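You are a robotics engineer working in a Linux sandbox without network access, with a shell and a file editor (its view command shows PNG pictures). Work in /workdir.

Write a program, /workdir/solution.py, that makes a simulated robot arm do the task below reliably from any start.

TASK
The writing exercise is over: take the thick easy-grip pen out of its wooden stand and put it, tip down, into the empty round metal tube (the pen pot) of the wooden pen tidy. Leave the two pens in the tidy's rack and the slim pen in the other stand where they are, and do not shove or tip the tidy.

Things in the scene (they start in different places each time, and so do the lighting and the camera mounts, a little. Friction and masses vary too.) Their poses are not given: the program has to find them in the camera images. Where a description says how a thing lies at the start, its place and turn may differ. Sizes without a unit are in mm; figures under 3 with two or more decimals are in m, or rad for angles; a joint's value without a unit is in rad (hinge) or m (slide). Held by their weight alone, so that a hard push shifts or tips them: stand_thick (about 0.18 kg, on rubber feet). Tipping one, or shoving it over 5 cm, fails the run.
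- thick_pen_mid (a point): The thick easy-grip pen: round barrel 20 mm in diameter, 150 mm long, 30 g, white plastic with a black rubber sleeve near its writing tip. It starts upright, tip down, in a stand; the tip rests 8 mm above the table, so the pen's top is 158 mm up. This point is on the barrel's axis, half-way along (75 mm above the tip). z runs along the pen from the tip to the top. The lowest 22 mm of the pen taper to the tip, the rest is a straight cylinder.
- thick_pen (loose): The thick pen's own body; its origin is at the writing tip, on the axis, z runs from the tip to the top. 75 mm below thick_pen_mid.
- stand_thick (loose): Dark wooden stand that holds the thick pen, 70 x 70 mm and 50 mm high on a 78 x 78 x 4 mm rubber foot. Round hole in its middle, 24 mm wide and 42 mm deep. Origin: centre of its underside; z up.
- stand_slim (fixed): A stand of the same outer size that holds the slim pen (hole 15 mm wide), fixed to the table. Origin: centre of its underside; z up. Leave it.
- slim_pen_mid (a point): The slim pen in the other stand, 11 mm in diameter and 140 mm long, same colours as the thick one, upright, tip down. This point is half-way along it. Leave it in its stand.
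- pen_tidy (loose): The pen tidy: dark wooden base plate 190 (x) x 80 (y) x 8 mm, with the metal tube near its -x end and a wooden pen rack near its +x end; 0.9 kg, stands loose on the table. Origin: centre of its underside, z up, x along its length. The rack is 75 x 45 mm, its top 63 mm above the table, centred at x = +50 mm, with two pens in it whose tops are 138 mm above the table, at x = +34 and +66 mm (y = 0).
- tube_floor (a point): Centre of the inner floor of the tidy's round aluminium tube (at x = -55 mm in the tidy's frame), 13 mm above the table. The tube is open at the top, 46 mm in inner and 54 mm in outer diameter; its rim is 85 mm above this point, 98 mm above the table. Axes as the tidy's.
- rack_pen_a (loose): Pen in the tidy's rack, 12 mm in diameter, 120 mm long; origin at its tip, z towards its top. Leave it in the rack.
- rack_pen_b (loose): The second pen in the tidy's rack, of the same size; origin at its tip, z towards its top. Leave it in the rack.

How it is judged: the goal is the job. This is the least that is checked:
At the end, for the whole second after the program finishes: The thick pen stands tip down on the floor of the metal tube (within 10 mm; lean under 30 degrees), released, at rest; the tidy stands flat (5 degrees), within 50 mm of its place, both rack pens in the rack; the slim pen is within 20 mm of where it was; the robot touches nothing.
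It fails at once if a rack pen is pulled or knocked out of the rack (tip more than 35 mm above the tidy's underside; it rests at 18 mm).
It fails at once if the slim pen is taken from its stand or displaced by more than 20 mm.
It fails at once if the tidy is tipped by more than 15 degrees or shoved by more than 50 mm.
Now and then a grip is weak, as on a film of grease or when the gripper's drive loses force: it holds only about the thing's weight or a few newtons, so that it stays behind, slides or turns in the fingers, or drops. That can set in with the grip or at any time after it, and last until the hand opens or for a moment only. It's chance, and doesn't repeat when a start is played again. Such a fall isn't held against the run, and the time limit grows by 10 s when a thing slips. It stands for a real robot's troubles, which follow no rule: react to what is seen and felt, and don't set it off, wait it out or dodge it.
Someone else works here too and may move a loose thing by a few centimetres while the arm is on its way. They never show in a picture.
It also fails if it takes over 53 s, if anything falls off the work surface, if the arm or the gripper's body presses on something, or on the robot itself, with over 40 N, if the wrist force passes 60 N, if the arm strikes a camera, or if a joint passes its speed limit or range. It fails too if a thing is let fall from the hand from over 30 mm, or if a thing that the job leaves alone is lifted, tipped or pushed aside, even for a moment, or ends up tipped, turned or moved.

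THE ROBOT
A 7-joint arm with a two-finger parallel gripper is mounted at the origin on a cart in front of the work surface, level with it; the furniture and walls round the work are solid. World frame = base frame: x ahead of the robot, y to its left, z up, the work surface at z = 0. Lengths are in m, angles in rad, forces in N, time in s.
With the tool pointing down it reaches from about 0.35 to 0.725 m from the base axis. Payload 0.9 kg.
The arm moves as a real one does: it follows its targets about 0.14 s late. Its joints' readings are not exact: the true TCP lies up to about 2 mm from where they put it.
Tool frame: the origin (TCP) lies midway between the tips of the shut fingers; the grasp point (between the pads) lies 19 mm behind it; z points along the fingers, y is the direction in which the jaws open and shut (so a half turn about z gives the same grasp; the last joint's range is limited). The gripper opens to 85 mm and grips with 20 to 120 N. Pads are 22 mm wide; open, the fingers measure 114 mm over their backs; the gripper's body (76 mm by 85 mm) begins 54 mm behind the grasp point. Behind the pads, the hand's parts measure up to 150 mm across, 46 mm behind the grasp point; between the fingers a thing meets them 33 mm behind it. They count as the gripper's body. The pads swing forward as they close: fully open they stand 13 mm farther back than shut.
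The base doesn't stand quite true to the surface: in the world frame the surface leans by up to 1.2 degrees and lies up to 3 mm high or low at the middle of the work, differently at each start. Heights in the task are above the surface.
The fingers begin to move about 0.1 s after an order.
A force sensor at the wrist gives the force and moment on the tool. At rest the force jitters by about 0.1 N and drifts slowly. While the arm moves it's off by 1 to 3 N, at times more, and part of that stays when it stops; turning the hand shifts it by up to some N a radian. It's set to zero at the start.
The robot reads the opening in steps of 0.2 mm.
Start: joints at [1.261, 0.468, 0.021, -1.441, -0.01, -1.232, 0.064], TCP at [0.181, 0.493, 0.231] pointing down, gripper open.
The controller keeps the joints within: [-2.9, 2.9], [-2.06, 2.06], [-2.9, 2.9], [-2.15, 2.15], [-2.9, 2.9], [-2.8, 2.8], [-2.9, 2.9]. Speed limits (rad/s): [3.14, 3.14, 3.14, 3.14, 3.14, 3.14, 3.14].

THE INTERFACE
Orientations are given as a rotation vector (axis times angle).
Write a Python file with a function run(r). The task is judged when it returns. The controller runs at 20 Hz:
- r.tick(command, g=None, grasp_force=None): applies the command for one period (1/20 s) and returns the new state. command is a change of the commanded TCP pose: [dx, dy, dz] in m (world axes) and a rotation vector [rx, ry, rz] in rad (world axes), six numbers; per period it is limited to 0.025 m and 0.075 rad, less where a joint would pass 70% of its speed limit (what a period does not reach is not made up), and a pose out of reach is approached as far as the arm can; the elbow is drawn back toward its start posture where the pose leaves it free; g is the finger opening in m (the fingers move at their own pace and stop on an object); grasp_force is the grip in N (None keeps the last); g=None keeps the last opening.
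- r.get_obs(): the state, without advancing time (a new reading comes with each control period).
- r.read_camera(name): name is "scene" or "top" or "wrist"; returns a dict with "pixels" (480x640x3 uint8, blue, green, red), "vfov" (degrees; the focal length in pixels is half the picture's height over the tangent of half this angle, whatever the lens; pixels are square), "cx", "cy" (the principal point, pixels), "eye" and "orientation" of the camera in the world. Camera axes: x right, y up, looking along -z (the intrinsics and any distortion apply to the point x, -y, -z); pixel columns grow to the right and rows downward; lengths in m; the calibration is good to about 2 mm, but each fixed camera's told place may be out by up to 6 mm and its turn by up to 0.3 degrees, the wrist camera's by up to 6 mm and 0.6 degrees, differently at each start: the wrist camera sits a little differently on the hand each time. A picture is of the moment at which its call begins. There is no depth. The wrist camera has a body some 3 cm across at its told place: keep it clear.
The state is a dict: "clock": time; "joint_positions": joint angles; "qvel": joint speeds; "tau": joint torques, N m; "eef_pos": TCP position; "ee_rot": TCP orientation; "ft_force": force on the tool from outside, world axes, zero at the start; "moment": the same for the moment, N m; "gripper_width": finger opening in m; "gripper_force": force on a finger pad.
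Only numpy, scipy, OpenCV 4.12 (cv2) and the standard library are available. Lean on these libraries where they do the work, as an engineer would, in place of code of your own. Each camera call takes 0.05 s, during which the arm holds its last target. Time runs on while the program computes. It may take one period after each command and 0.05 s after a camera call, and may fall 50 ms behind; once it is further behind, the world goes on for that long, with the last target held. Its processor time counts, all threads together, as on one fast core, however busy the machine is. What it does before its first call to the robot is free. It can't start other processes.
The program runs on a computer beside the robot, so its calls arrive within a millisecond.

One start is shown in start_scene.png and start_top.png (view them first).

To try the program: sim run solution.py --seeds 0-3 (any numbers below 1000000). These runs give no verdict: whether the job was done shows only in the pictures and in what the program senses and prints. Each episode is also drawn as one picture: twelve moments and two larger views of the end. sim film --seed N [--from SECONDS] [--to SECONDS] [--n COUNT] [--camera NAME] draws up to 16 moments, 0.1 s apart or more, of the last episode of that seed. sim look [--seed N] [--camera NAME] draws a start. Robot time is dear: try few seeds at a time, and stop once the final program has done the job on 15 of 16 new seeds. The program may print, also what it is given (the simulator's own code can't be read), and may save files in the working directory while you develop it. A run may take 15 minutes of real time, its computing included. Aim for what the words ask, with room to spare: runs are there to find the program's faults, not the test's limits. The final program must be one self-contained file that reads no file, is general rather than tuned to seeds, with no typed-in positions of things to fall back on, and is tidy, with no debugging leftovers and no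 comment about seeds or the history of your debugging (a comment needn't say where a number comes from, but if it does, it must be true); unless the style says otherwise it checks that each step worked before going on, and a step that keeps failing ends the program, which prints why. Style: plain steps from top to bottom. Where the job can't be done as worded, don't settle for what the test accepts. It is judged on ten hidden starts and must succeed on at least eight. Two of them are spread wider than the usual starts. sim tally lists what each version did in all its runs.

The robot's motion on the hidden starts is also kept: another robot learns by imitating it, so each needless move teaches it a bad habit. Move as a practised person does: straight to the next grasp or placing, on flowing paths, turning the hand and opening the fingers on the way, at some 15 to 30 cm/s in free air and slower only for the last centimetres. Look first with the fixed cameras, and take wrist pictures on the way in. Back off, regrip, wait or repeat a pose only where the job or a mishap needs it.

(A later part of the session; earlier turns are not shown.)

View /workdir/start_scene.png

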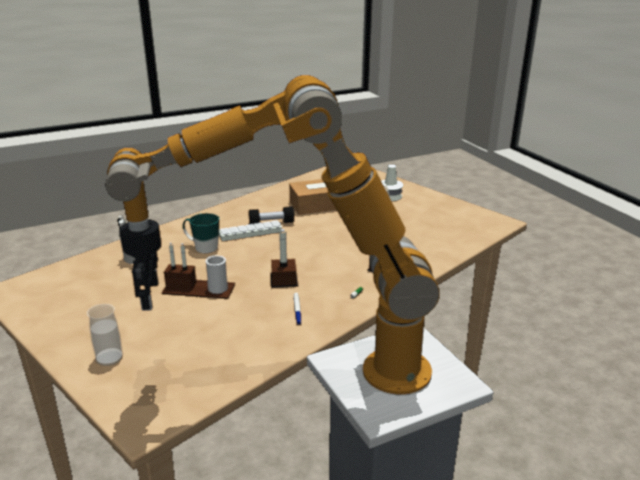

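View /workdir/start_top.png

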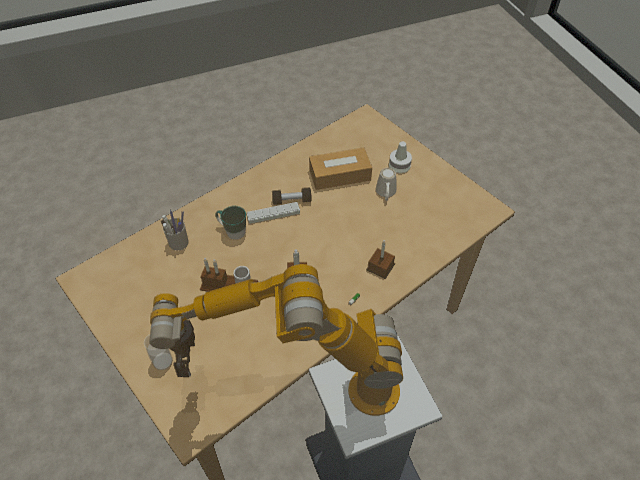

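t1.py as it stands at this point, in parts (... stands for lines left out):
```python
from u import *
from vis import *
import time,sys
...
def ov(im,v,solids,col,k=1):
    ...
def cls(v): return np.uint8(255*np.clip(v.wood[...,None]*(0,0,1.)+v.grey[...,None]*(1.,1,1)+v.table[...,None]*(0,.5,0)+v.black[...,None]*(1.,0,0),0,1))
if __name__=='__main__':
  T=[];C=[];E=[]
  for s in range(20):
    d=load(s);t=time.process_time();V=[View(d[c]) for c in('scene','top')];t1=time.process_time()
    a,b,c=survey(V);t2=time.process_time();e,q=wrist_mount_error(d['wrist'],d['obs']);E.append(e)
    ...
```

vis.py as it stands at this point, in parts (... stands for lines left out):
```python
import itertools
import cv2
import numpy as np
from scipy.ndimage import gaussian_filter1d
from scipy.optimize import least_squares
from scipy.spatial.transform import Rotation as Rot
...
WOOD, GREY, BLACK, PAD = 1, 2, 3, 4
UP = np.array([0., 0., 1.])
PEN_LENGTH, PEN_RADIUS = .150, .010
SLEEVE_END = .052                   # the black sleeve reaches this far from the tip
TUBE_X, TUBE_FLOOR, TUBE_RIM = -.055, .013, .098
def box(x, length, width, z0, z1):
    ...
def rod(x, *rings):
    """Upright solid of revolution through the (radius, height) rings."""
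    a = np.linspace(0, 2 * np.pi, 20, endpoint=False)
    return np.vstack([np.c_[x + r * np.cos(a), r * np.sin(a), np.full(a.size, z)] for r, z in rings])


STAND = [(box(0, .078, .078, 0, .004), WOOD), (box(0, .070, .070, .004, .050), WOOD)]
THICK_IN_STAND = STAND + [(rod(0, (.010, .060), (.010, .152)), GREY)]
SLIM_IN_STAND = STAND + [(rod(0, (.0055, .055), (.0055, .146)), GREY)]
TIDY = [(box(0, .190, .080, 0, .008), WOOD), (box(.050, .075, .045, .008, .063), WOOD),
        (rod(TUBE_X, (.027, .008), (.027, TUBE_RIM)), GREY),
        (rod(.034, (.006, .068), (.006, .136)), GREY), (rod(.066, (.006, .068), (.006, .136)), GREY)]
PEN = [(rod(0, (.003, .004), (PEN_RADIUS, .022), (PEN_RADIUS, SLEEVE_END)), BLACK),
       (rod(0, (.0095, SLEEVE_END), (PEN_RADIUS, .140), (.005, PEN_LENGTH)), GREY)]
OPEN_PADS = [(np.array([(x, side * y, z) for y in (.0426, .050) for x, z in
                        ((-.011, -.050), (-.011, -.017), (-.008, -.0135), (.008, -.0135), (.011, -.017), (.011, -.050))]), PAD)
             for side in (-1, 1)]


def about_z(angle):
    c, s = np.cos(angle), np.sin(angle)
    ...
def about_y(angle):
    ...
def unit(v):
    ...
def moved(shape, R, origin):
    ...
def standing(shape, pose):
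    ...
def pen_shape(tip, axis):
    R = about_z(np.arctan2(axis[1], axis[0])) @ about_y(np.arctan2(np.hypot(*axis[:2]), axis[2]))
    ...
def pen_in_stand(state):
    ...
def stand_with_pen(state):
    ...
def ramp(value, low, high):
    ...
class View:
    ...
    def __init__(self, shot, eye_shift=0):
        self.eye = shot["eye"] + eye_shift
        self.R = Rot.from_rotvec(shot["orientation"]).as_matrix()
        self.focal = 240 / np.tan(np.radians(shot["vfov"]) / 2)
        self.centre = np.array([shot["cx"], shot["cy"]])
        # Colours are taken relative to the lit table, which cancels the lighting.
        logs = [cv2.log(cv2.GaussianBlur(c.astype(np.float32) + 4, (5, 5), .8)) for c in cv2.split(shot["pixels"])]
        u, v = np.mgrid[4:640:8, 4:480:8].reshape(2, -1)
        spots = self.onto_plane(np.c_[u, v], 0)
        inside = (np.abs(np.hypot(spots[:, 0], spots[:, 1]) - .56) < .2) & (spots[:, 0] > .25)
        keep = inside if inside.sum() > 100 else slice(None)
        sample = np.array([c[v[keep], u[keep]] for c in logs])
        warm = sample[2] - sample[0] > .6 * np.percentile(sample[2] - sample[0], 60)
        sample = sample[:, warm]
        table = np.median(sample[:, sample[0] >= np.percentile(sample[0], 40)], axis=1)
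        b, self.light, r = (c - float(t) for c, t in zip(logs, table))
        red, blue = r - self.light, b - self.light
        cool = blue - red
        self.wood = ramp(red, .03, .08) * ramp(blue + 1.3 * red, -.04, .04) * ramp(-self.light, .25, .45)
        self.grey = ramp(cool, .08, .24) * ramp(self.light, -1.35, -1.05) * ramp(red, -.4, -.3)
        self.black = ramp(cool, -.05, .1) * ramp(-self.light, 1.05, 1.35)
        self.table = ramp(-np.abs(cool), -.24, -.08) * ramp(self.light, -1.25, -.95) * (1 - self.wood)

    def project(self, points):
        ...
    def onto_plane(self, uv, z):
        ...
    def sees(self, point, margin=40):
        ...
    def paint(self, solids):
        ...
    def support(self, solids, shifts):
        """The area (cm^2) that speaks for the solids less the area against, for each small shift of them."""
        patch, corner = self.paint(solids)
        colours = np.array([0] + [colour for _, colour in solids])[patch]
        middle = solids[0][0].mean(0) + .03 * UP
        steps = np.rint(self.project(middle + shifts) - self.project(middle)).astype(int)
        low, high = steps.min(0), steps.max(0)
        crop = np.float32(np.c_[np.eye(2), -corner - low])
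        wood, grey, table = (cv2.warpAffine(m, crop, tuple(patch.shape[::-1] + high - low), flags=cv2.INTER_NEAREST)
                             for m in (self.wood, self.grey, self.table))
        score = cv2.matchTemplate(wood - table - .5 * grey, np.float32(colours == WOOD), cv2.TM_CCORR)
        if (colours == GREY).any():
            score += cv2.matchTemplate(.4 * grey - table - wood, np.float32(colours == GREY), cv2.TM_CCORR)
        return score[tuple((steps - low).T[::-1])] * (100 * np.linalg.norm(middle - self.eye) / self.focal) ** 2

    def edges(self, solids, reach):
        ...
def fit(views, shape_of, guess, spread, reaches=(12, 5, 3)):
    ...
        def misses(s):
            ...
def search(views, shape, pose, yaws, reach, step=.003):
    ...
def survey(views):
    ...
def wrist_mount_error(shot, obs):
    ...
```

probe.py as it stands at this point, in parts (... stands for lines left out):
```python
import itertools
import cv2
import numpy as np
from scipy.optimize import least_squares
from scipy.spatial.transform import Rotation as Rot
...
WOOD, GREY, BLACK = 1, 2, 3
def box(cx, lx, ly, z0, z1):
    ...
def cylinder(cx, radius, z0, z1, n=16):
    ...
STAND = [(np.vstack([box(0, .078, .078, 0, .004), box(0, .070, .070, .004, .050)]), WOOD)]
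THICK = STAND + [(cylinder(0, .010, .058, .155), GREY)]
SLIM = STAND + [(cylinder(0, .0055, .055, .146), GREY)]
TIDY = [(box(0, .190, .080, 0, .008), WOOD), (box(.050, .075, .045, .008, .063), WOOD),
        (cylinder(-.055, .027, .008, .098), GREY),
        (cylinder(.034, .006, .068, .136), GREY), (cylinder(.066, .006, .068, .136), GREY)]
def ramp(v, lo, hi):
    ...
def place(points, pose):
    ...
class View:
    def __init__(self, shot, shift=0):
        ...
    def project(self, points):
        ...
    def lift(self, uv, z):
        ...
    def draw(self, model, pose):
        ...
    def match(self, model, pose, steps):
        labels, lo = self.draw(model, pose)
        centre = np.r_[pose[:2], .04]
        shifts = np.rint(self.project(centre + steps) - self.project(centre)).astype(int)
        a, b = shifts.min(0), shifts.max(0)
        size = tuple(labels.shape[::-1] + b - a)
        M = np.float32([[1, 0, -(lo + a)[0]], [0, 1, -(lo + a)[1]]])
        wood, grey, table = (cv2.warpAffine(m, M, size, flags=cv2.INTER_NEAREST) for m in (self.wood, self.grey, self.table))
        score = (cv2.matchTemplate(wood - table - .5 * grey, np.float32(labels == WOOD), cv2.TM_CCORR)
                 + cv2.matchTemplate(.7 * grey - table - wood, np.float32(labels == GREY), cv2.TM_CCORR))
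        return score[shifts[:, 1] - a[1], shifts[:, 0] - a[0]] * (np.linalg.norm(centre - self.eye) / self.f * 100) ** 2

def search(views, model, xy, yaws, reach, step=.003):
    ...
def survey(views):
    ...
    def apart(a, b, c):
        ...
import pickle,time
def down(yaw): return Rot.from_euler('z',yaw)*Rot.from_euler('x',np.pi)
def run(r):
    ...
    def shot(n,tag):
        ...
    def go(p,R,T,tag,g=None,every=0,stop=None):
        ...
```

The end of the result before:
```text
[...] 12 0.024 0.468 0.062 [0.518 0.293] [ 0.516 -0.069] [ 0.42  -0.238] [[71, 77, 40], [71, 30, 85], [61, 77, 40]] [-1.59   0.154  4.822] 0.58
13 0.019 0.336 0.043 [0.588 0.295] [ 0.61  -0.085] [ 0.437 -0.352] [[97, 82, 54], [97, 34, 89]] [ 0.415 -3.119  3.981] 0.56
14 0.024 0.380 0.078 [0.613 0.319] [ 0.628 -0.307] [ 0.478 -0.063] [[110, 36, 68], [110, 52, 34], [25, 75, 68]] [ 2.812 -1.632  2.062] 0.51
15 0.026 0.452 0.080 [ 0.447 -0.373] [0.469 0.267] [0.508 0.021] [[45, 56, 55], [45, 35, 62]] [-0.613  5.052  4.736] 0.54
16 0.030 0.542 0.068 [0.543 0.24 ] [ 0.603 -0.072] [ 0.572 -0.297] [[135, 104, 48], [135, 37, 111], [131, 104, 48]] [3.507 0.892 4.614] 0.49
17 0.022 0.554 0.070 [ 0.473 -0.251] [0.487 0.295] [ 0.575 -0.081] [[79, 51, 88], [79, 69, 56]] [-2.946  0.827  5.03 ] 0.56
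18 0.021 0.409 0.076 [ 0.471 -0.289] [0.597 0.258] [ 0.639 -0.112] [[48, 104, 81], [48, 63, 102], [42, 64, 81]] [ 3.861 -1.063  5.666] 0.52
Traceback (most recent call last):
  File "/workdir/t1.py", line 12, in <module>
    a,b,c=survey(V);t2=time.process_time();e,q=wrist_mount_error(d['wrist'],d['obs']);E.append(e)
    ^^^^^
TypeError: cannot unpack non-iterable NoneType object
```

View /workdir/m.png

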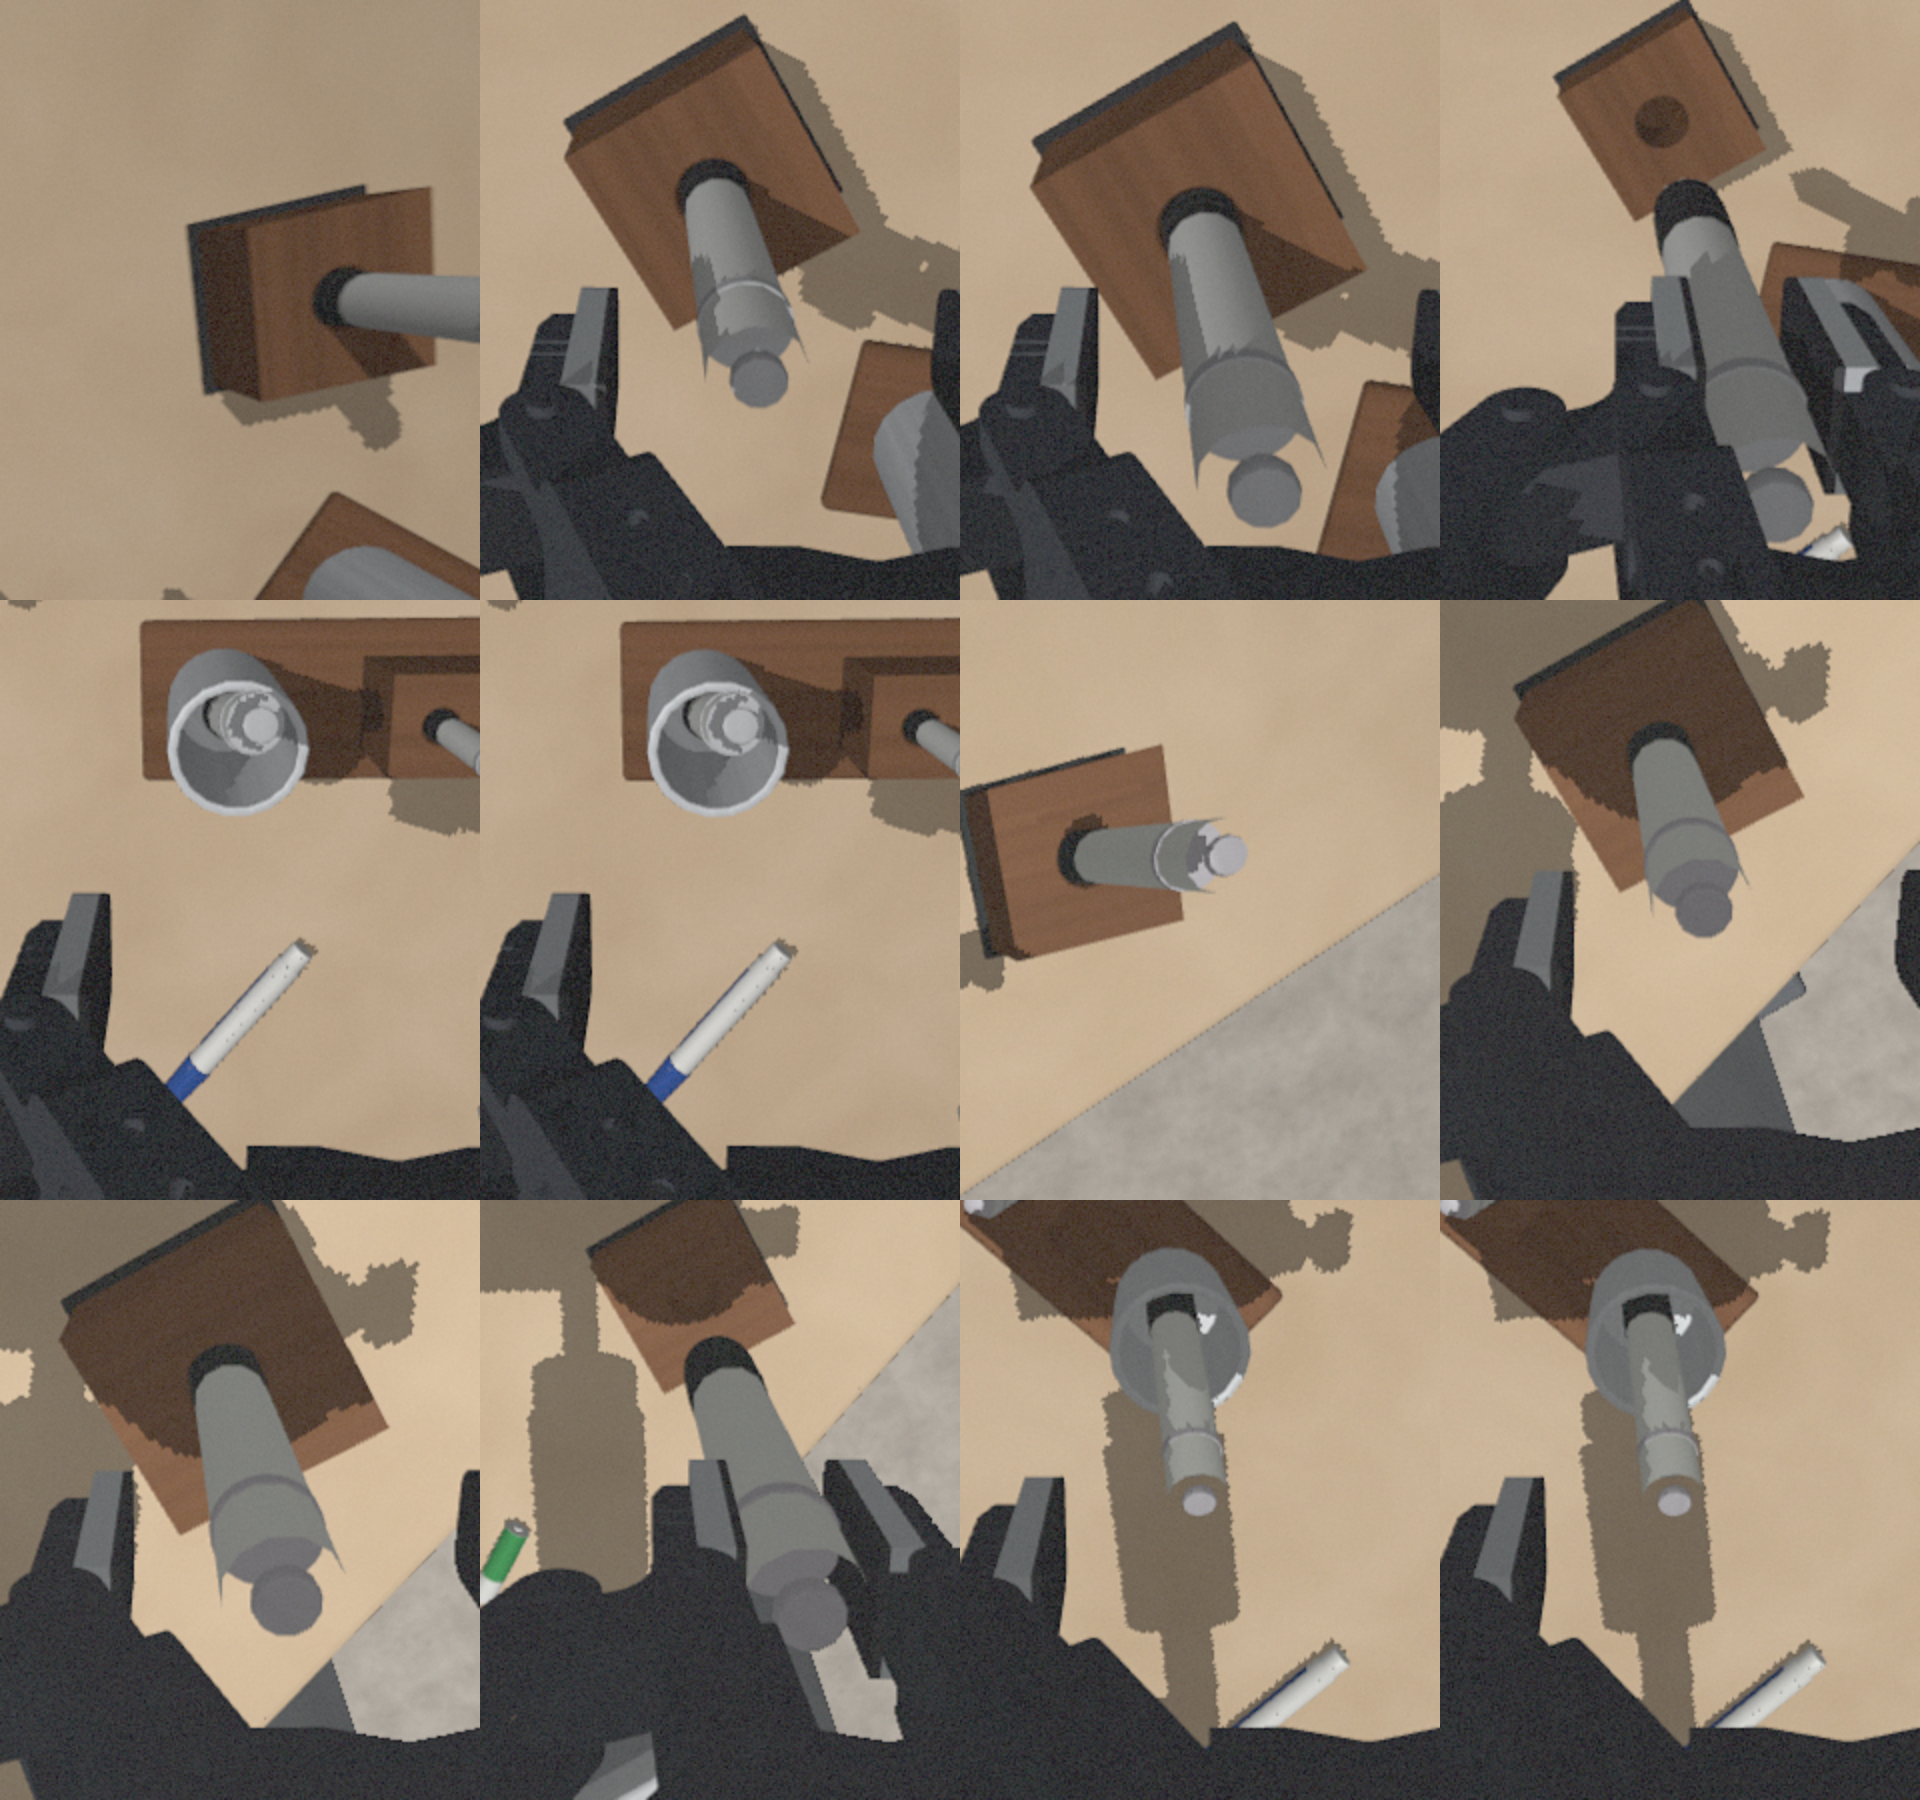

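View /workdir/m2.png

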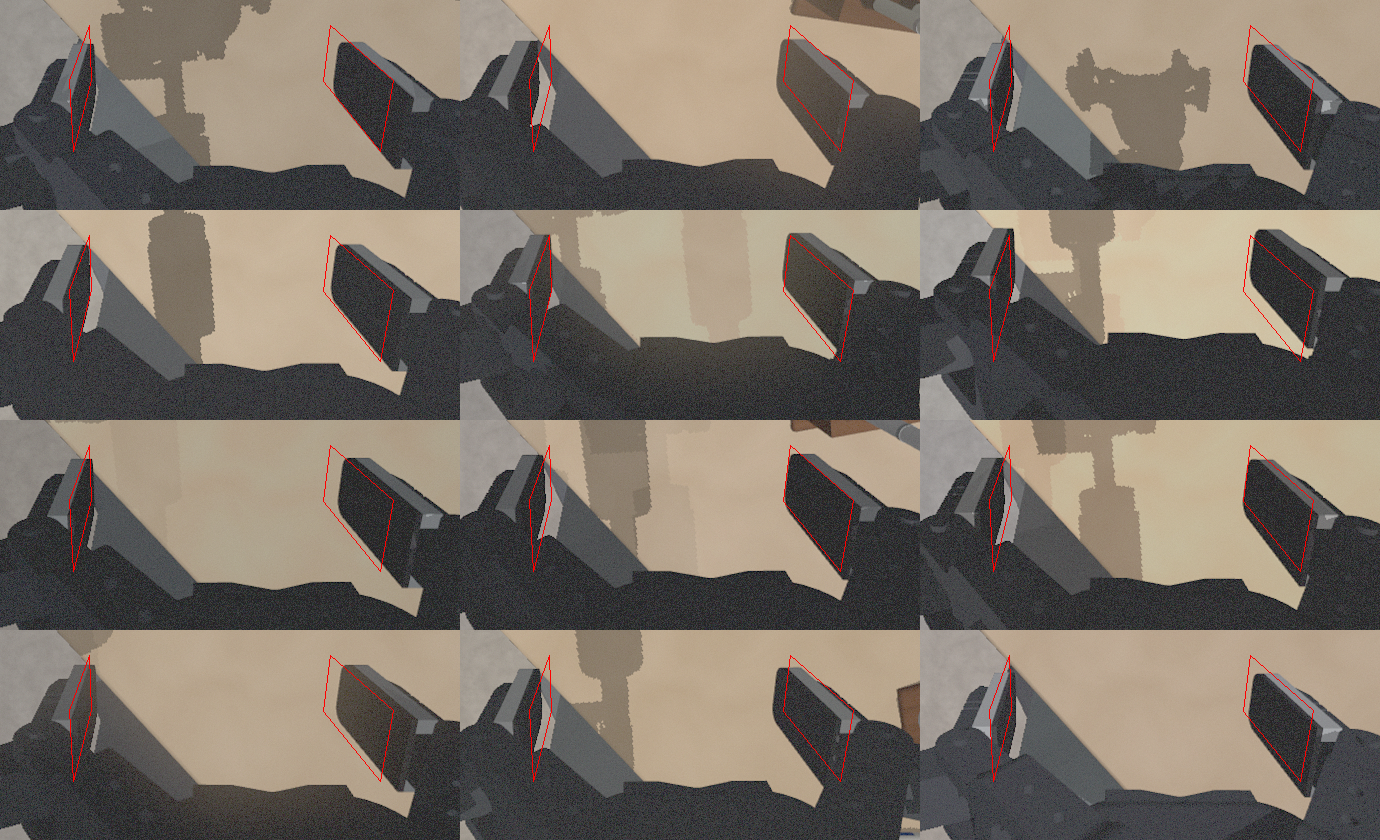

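```bash
cd /workdir; sed -i 's/a,b,c=survey(V);/a,b,c=survey(V) or np.zeros((3,4));/' t1.py; python3 t1.py | tail -2
```

View /workdir/m.png

View /workdir/m2.png

```text
19 0.025 0.541 0.081 [0. 0.] [0. 0.] [0. 0.] [[48, 104, 81], [48, 63, 102], [42, 64, 81]] [2.066 2.931 1.633] 0.52
[1.128 0.141 2.522] [2.401 2.278 2.427]
```

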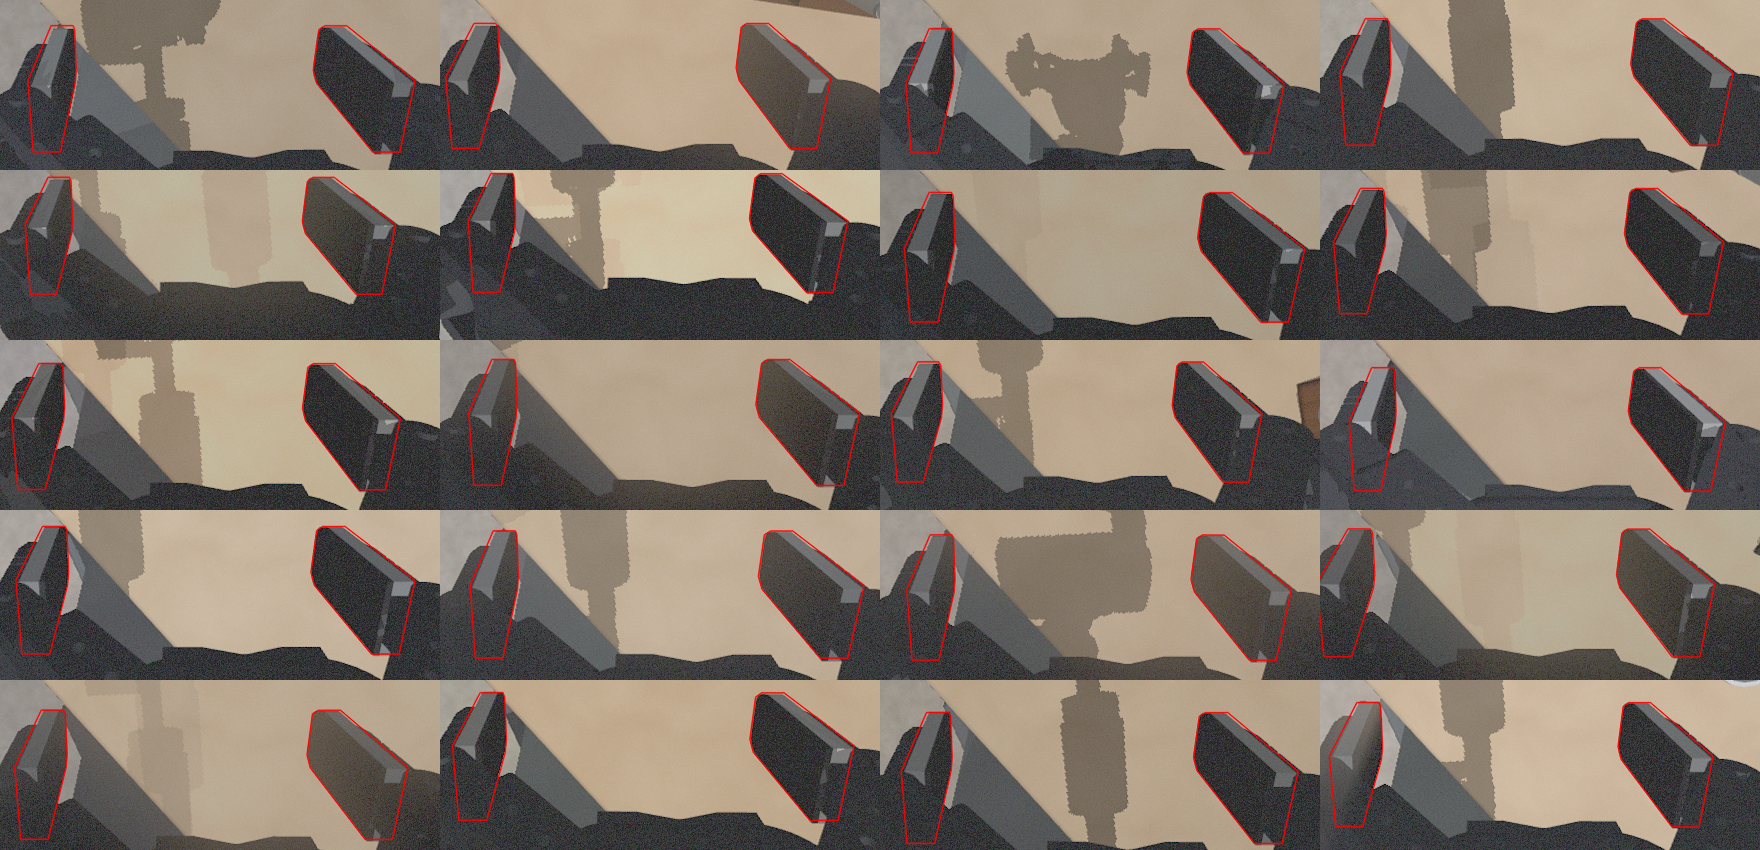

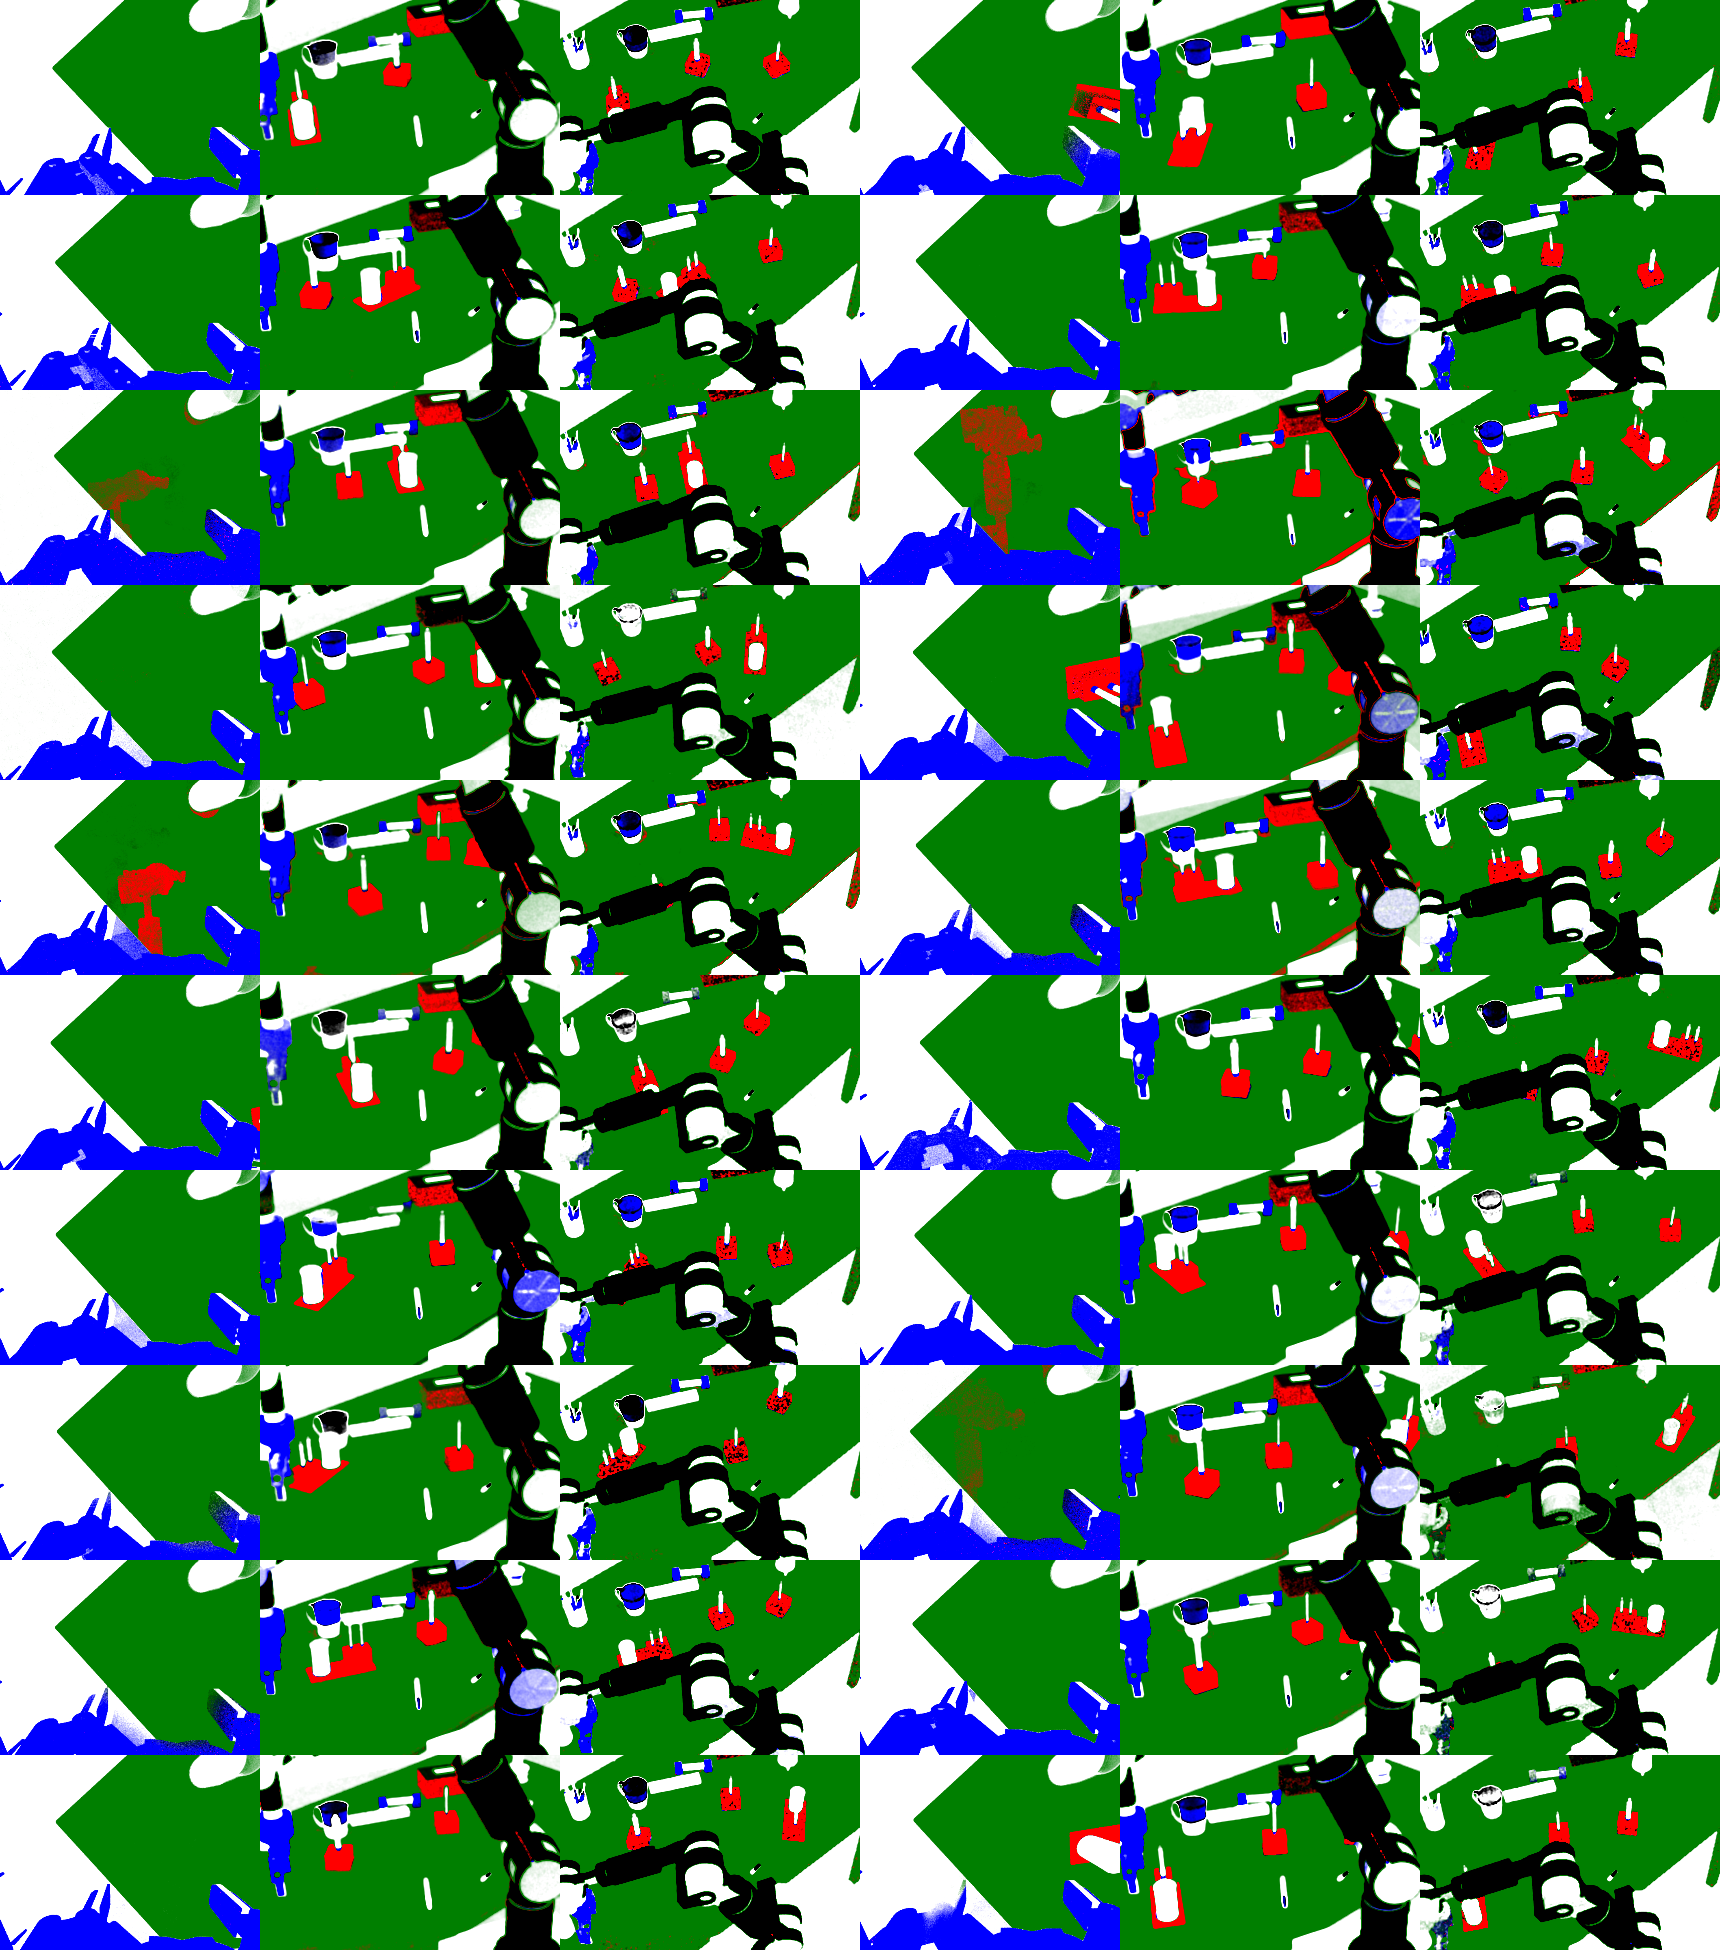

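```bash
cd /workdir; python3 - <<'E'
s=open('vis.py').read()
s=s.replace("""        self.wood = ramp(red, .03, .08) * ramp(blue + 1.3 * red, -.04, .04) * ramp(-self.light, .25, .45)
""","""        dark = ramp(blue + 1.5 * red, -.04, .04) * ramp(-self.light, .25, .45)
        reddest = float(np.clip(np.percentile((red * dark)[v[keep], u[keep]], 99), .15, .4))
        self.wood = dark * ramp(red, .25 * reddest, .5 * reddest)
""").replace(".4 * grey - table",".7 * grey - table").replace("(.0426, .050)","(.0426, .049)")
open('vis.py','w').write(s)
E
python3 t1.py
cat > t2.py <<'E'
from t1 import *
for s in (2,3):
    L,S,tidy,thick,slim=pickle.load(open(f'data/p{s}.pkl','rb'))
    W=[x for x in S if x[1]=='wrist'];e,q=wrist_mount_error(W[0][2],W[0][3]);print(e,q)
    st=np.r_[thick[1],0,0];td=tidy[1];T=[]
    for tag,_,c,o in W:
        R=Rot.from_rotvec(o['ee_rot']).as_matrix();t=time.process_time();v=View(c,R@e);t1=time.process_time();im=np.uint8(255*(c['pixels']/255)**.7)
        if tag in('to','desc','desc2') and v.sees(st[:3]+.1*UP):
            st,q=fit([v],stand_with_pen,st,np.array([.01,.01,.005,.2,.03,.03]));ov(im,v,stand_with_pen(st),(0,0,255));print(tag,st*[1e3,1e3,1e3,57,57,57],q,t1-t,time.process_time()-t1)
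            tip=pen_in_stand(st)
        elif tag in('carry','ins') and v.sees(td[:3]+.05*UP):
            td,q=fit([v],lambda p:standing(TIDY,p),td,np.array([.01,.01,.005,.2]));ov(im,v,standing(TIDY,td),(0,0,255));print(tag,td*[1e3,1e3,1e3,57],q,time.process_time()-t1)
            ov(im,v,pen_shape(o['eef_pos']+R@tl,R@al),(0,255,0))
        elif tag=='close':
            tl=R.T@(tip[0]-o['eef_pos']);al=R.T@tip[1];print('inhand',tl,al);tl[1]=al[1]=0;continue
        else: continue
        T.append(im[80:,140:560])
    T=(T+T)[:12];cv2.imwrite(f'w{s}.png',np.vstack([np.hstack(T[4*k:4*k+4]) for k in range(3)]))
    print([o['eef_pos'][2] for tag,_,o in L if tag=='hold'][0])
E
python3 t2.py
```

View /workdir/w2.png

View /workdir/w3.png

```text
0 0.046 0.555 0.068 [0.522 0.348] [0.617 0.027] [ 0.507 -0.237] [[52, 97, 47], [41, 97, 47], [52, 37, 94]] [ 2.905 -2.069  2.914] 0.52
1 0.022 0.380 0.047 [0.404 0.356] [ 0.552 -0.253] [ 0.445 -0.013] [[86, 43, 71], [86, 53, 44]] [2.228 3.807 2.28 ] 0.49
2 0.020 0.310 0.052 [0.525 0.106] [0.58 0.3 ] [ 0.53  -0.239] [[145, 111, 49], [145, 39, 106], [22, 82, 49]] [ 4.717 -0.946  0.884] 0.48
3 0.025 0.334 0.046 [0.562 0.296] [ 0.408 -0.257] [0.635 0.027] [[137, 47, 86], [137, 77, 49], [44, 47, 88]] [-0.328 -0.443  3.978] 0.54
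4 0.021 0.369 0.079 [0.58  0.045] [0.56  0.228] [ 0.443 -0.248] [[66, 91, 45], [66, 36, 92], [16, 36, 22]] [-1.516 -0.28  -3.337] 0.44
5 0.029 0.500 0.072 [ 0.51  -0.303] [0.61  0.259] [ 0.512 -0.038] [[75, 99, 93], [75, 83, 109], [50, 41, 93]] [-3.937 -1.564 -0.813] 0.53
6 0.032 0.688 0.077 [ 0.516 -0.181] [ 0.573 -0.016] [0.615 0.349] [[74, 85, 91], [66, 85, 91], [74, 71, 87]] [ 0.133 -2.062  5.604] 0.5
7 0.026 0.452 0.074 [0.409 0.389] [ 0.626 -0.076] [ 0.444 -0.159] [[97, 81, 84], [97, 74, 87]] [-0.086  1.466  2.935] 0.52
8 0.028 0.410 0.088 [ 0.535 -0.24 ] [0.465 0.221] [ 0.65  -0.095] [[127, 50, 72], [127, 54, 58]] [1.734 1.992 2.964] 0.51
9 0.031 0.477 0.087 [0.568 0.206] [ 0.452 -0.109] [ 0.489 -0.319] [[211, 89, 48], [211, 39, 97]] [ 0.096 -2.528  3.362] 0.47
10 0.030 0.471 0.085 [0.489 0.229] [ 0.498 -0.06 ] [ 0.591 -0.243] [[102, 94, 53], [102, 43, 96], [88, 94, 53]] [ 3.301  3.525 -1.799] 0.5
11 0.025 0.412 0.066 [ 0.432 -0.361] [0.453 0.199] [ 0.466 -0.062] [[128, 62, 86], [128, 69, 61]] [ 4.765 -1.721  0.285] 0.38
12 0.027 0.564 0.081 [0.514 0.296] [ 0.517 -0.069] [ 0.421 -0.241] [[91, 77, 42], [91, 32, 85], [79, 77, 42]] [-1.741  0.214  5.06 ] 0.54
13 0.028 0.456 0.068 [0.59  0.296] [ 0.61  -0.085] [ 0.443 -0.355] [[120, 79, 47], [120, 29, 83]] [ 0.268 -3.018  4.665] 0.5
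14 0.028 0.419 0.067 [0.613 0.319] [ 0.628 -0.306] [ 0.478 -0.063] [[151, 47, 79], [151, 62, 42], [48, 86, 79]] [ 2.617 -1.609  2.334] 0.51
15 0.027 0.428 0.067 [ 0.447 -0.375] [0.469 0.267] [0.503 0.026] [[59, 51, 46], [59, 28, 56]] [-0.765  5.177  4.887] 0.52
16 0.034 0.470 0.067 [0.546 0.24 ] [ 0.603 -0.072] [ 0.569 -0.296] [[156, 98, 48], [156, 38, 102]] [3.283 0.898 4.737] 0.5
17 0.021 0.502 0.067 [ 0.476 -0.247] [0.481 0.297] [ 0.576 -0.081] [[99, 55, 84], [99, 66, 57]] [-3.234  1.069  3.537] 0.41
18 0.025 0.374 0.067 [ 0.47  -0.288] [0.589 0.261] [ 0.639 -0.113] [[56, 97, 76], [56, 59, 93], [51, 67, 76]] [ 3.552 -0.953  3.731] 0.43
19 0.027 0.615 0.062 [0.415 0.398] [ 0.505 -0.214] [0.553 0.038] [[44, 46, 75], [44, 60, 48], [19, 46, 75]] [1.907 3.024 1.621] 0.51
[0.995 0.199 2.491] [2.434 2.284 2.341]
[ 0.005 -0.001  0.001] 0.4839962422847748
to [577.458 296.432   0.084  57.334  -0.611   0.055] 0.9114323854446411 0.010737267999999967 0.02157266400000002
to [575.926 296.72    1.588  57.27   -0.479   0.025] 0.9359999895095825 0.01064741300000005 0.027277551000000066
desc [575.582 297.101   1.479  57.415  -0.339   0.022] 0.9050273895263672 0.010753970000000113 0.022099316999999896
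desc [575.185 297.608   1.659  57.266  -0.219   0.01 ] 0.8693249821662903 0.011294236999999985 0.023520640999999953
desc2 [575.438 297.973   3.416  57.535  -0.366   0.028] 0.8575533628463745 0.010662582000000143 0.02770277099999996
desc2 [575.476 298.344   4.682  57.361  -0.502   0.053] 0.8511252999305725 0.012453065999999957 0.023995377999999956
inhand [-0.006 -0.003  0.107] [-0.007 -0.005 -1.   ]
carry [527.107  98.797  -1.799 286.05 ] 0.4911726713180542 0.02576837300000001
carry [526.937  99.869  -0.126 285.896] 0.686405599117279 0.024540732000000176
carry [526.719 100.837   0.451 285.928] 0.8010944128036499 0.022259595000000187
carry [526.709 101.509   1.796 285.828] 0.8759648203849792 0.02219470900000009
ins [526.619 101.76    1.502 285.894] 0.8592343330383301 0.021506279000000017
ins [526.393 102.271   0.924 285.997] 0.8290402889251709 0.026223823999999896
ins [526.127 102.879   0.658 285.993] 0.8302583694458008 0.026229639999999943
ins [525.974 103.215   0.587 286.086] 0.8099425435066223 0.026880100000000073
0.12185059768600548
[-0.    -0.     0.004] 0.544334352016449
to [ 408.171 -255.878   -0.553   77.137    0.109   -0.   ] 0.325910359621048 0.009503971 0.017624971000000045
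to [ 407.116 -254.501   -3.026   85.659    0.002    0.   ] 0.9696969985961914 0.010041086000000199 0.019997293999999943
desc [ 407.116 -254.501   -3.026   85.659    0.002    0.   ] 0.9473684430122375 0.010336976000000053 0.018231747999999826
desc [ 407.116 -254.501   -3.026   85.659    0.002    0.   ] 0.8423179984092712 0.010207554000000396 0.016903770999999956
desc2 [ 407.116 -254.501   -3.026   85.659    0.002    0.   ] 0.8220859169960022 0.009563540999999898 0.017163178000000112
desc2 [ 407.116 -254.501   -3.026   85.659    0.002    0.   ] 0.6960577964782715 0.009585626999999874 0.017807281000000064
inhand [ 0.    -0.007  0.115] [ 0.  0. -1.]
carry [552.181 297.938   0.524  72.427] 0.8475836515426636 0.023538240000000155
carry [554.392 298.034  -3.013  72.254] 0.8691588640213013 0.022518472999999872
ins [554.427 297.918  -2.462  72.216] 0.8560278415679932 0.021350088999999794
ins [554.223 298.071  -1.951  72.331] 0.7950819730758667 0.02442675399999983
ins [553.986 298.46   -1.862  72.69 ] 0.7100371718406677 0.02457462399999999
ins [553.841 298.534  -1.211  72.773] 0.695868968963623 0.028216165999999987
0.12857721612276313
```

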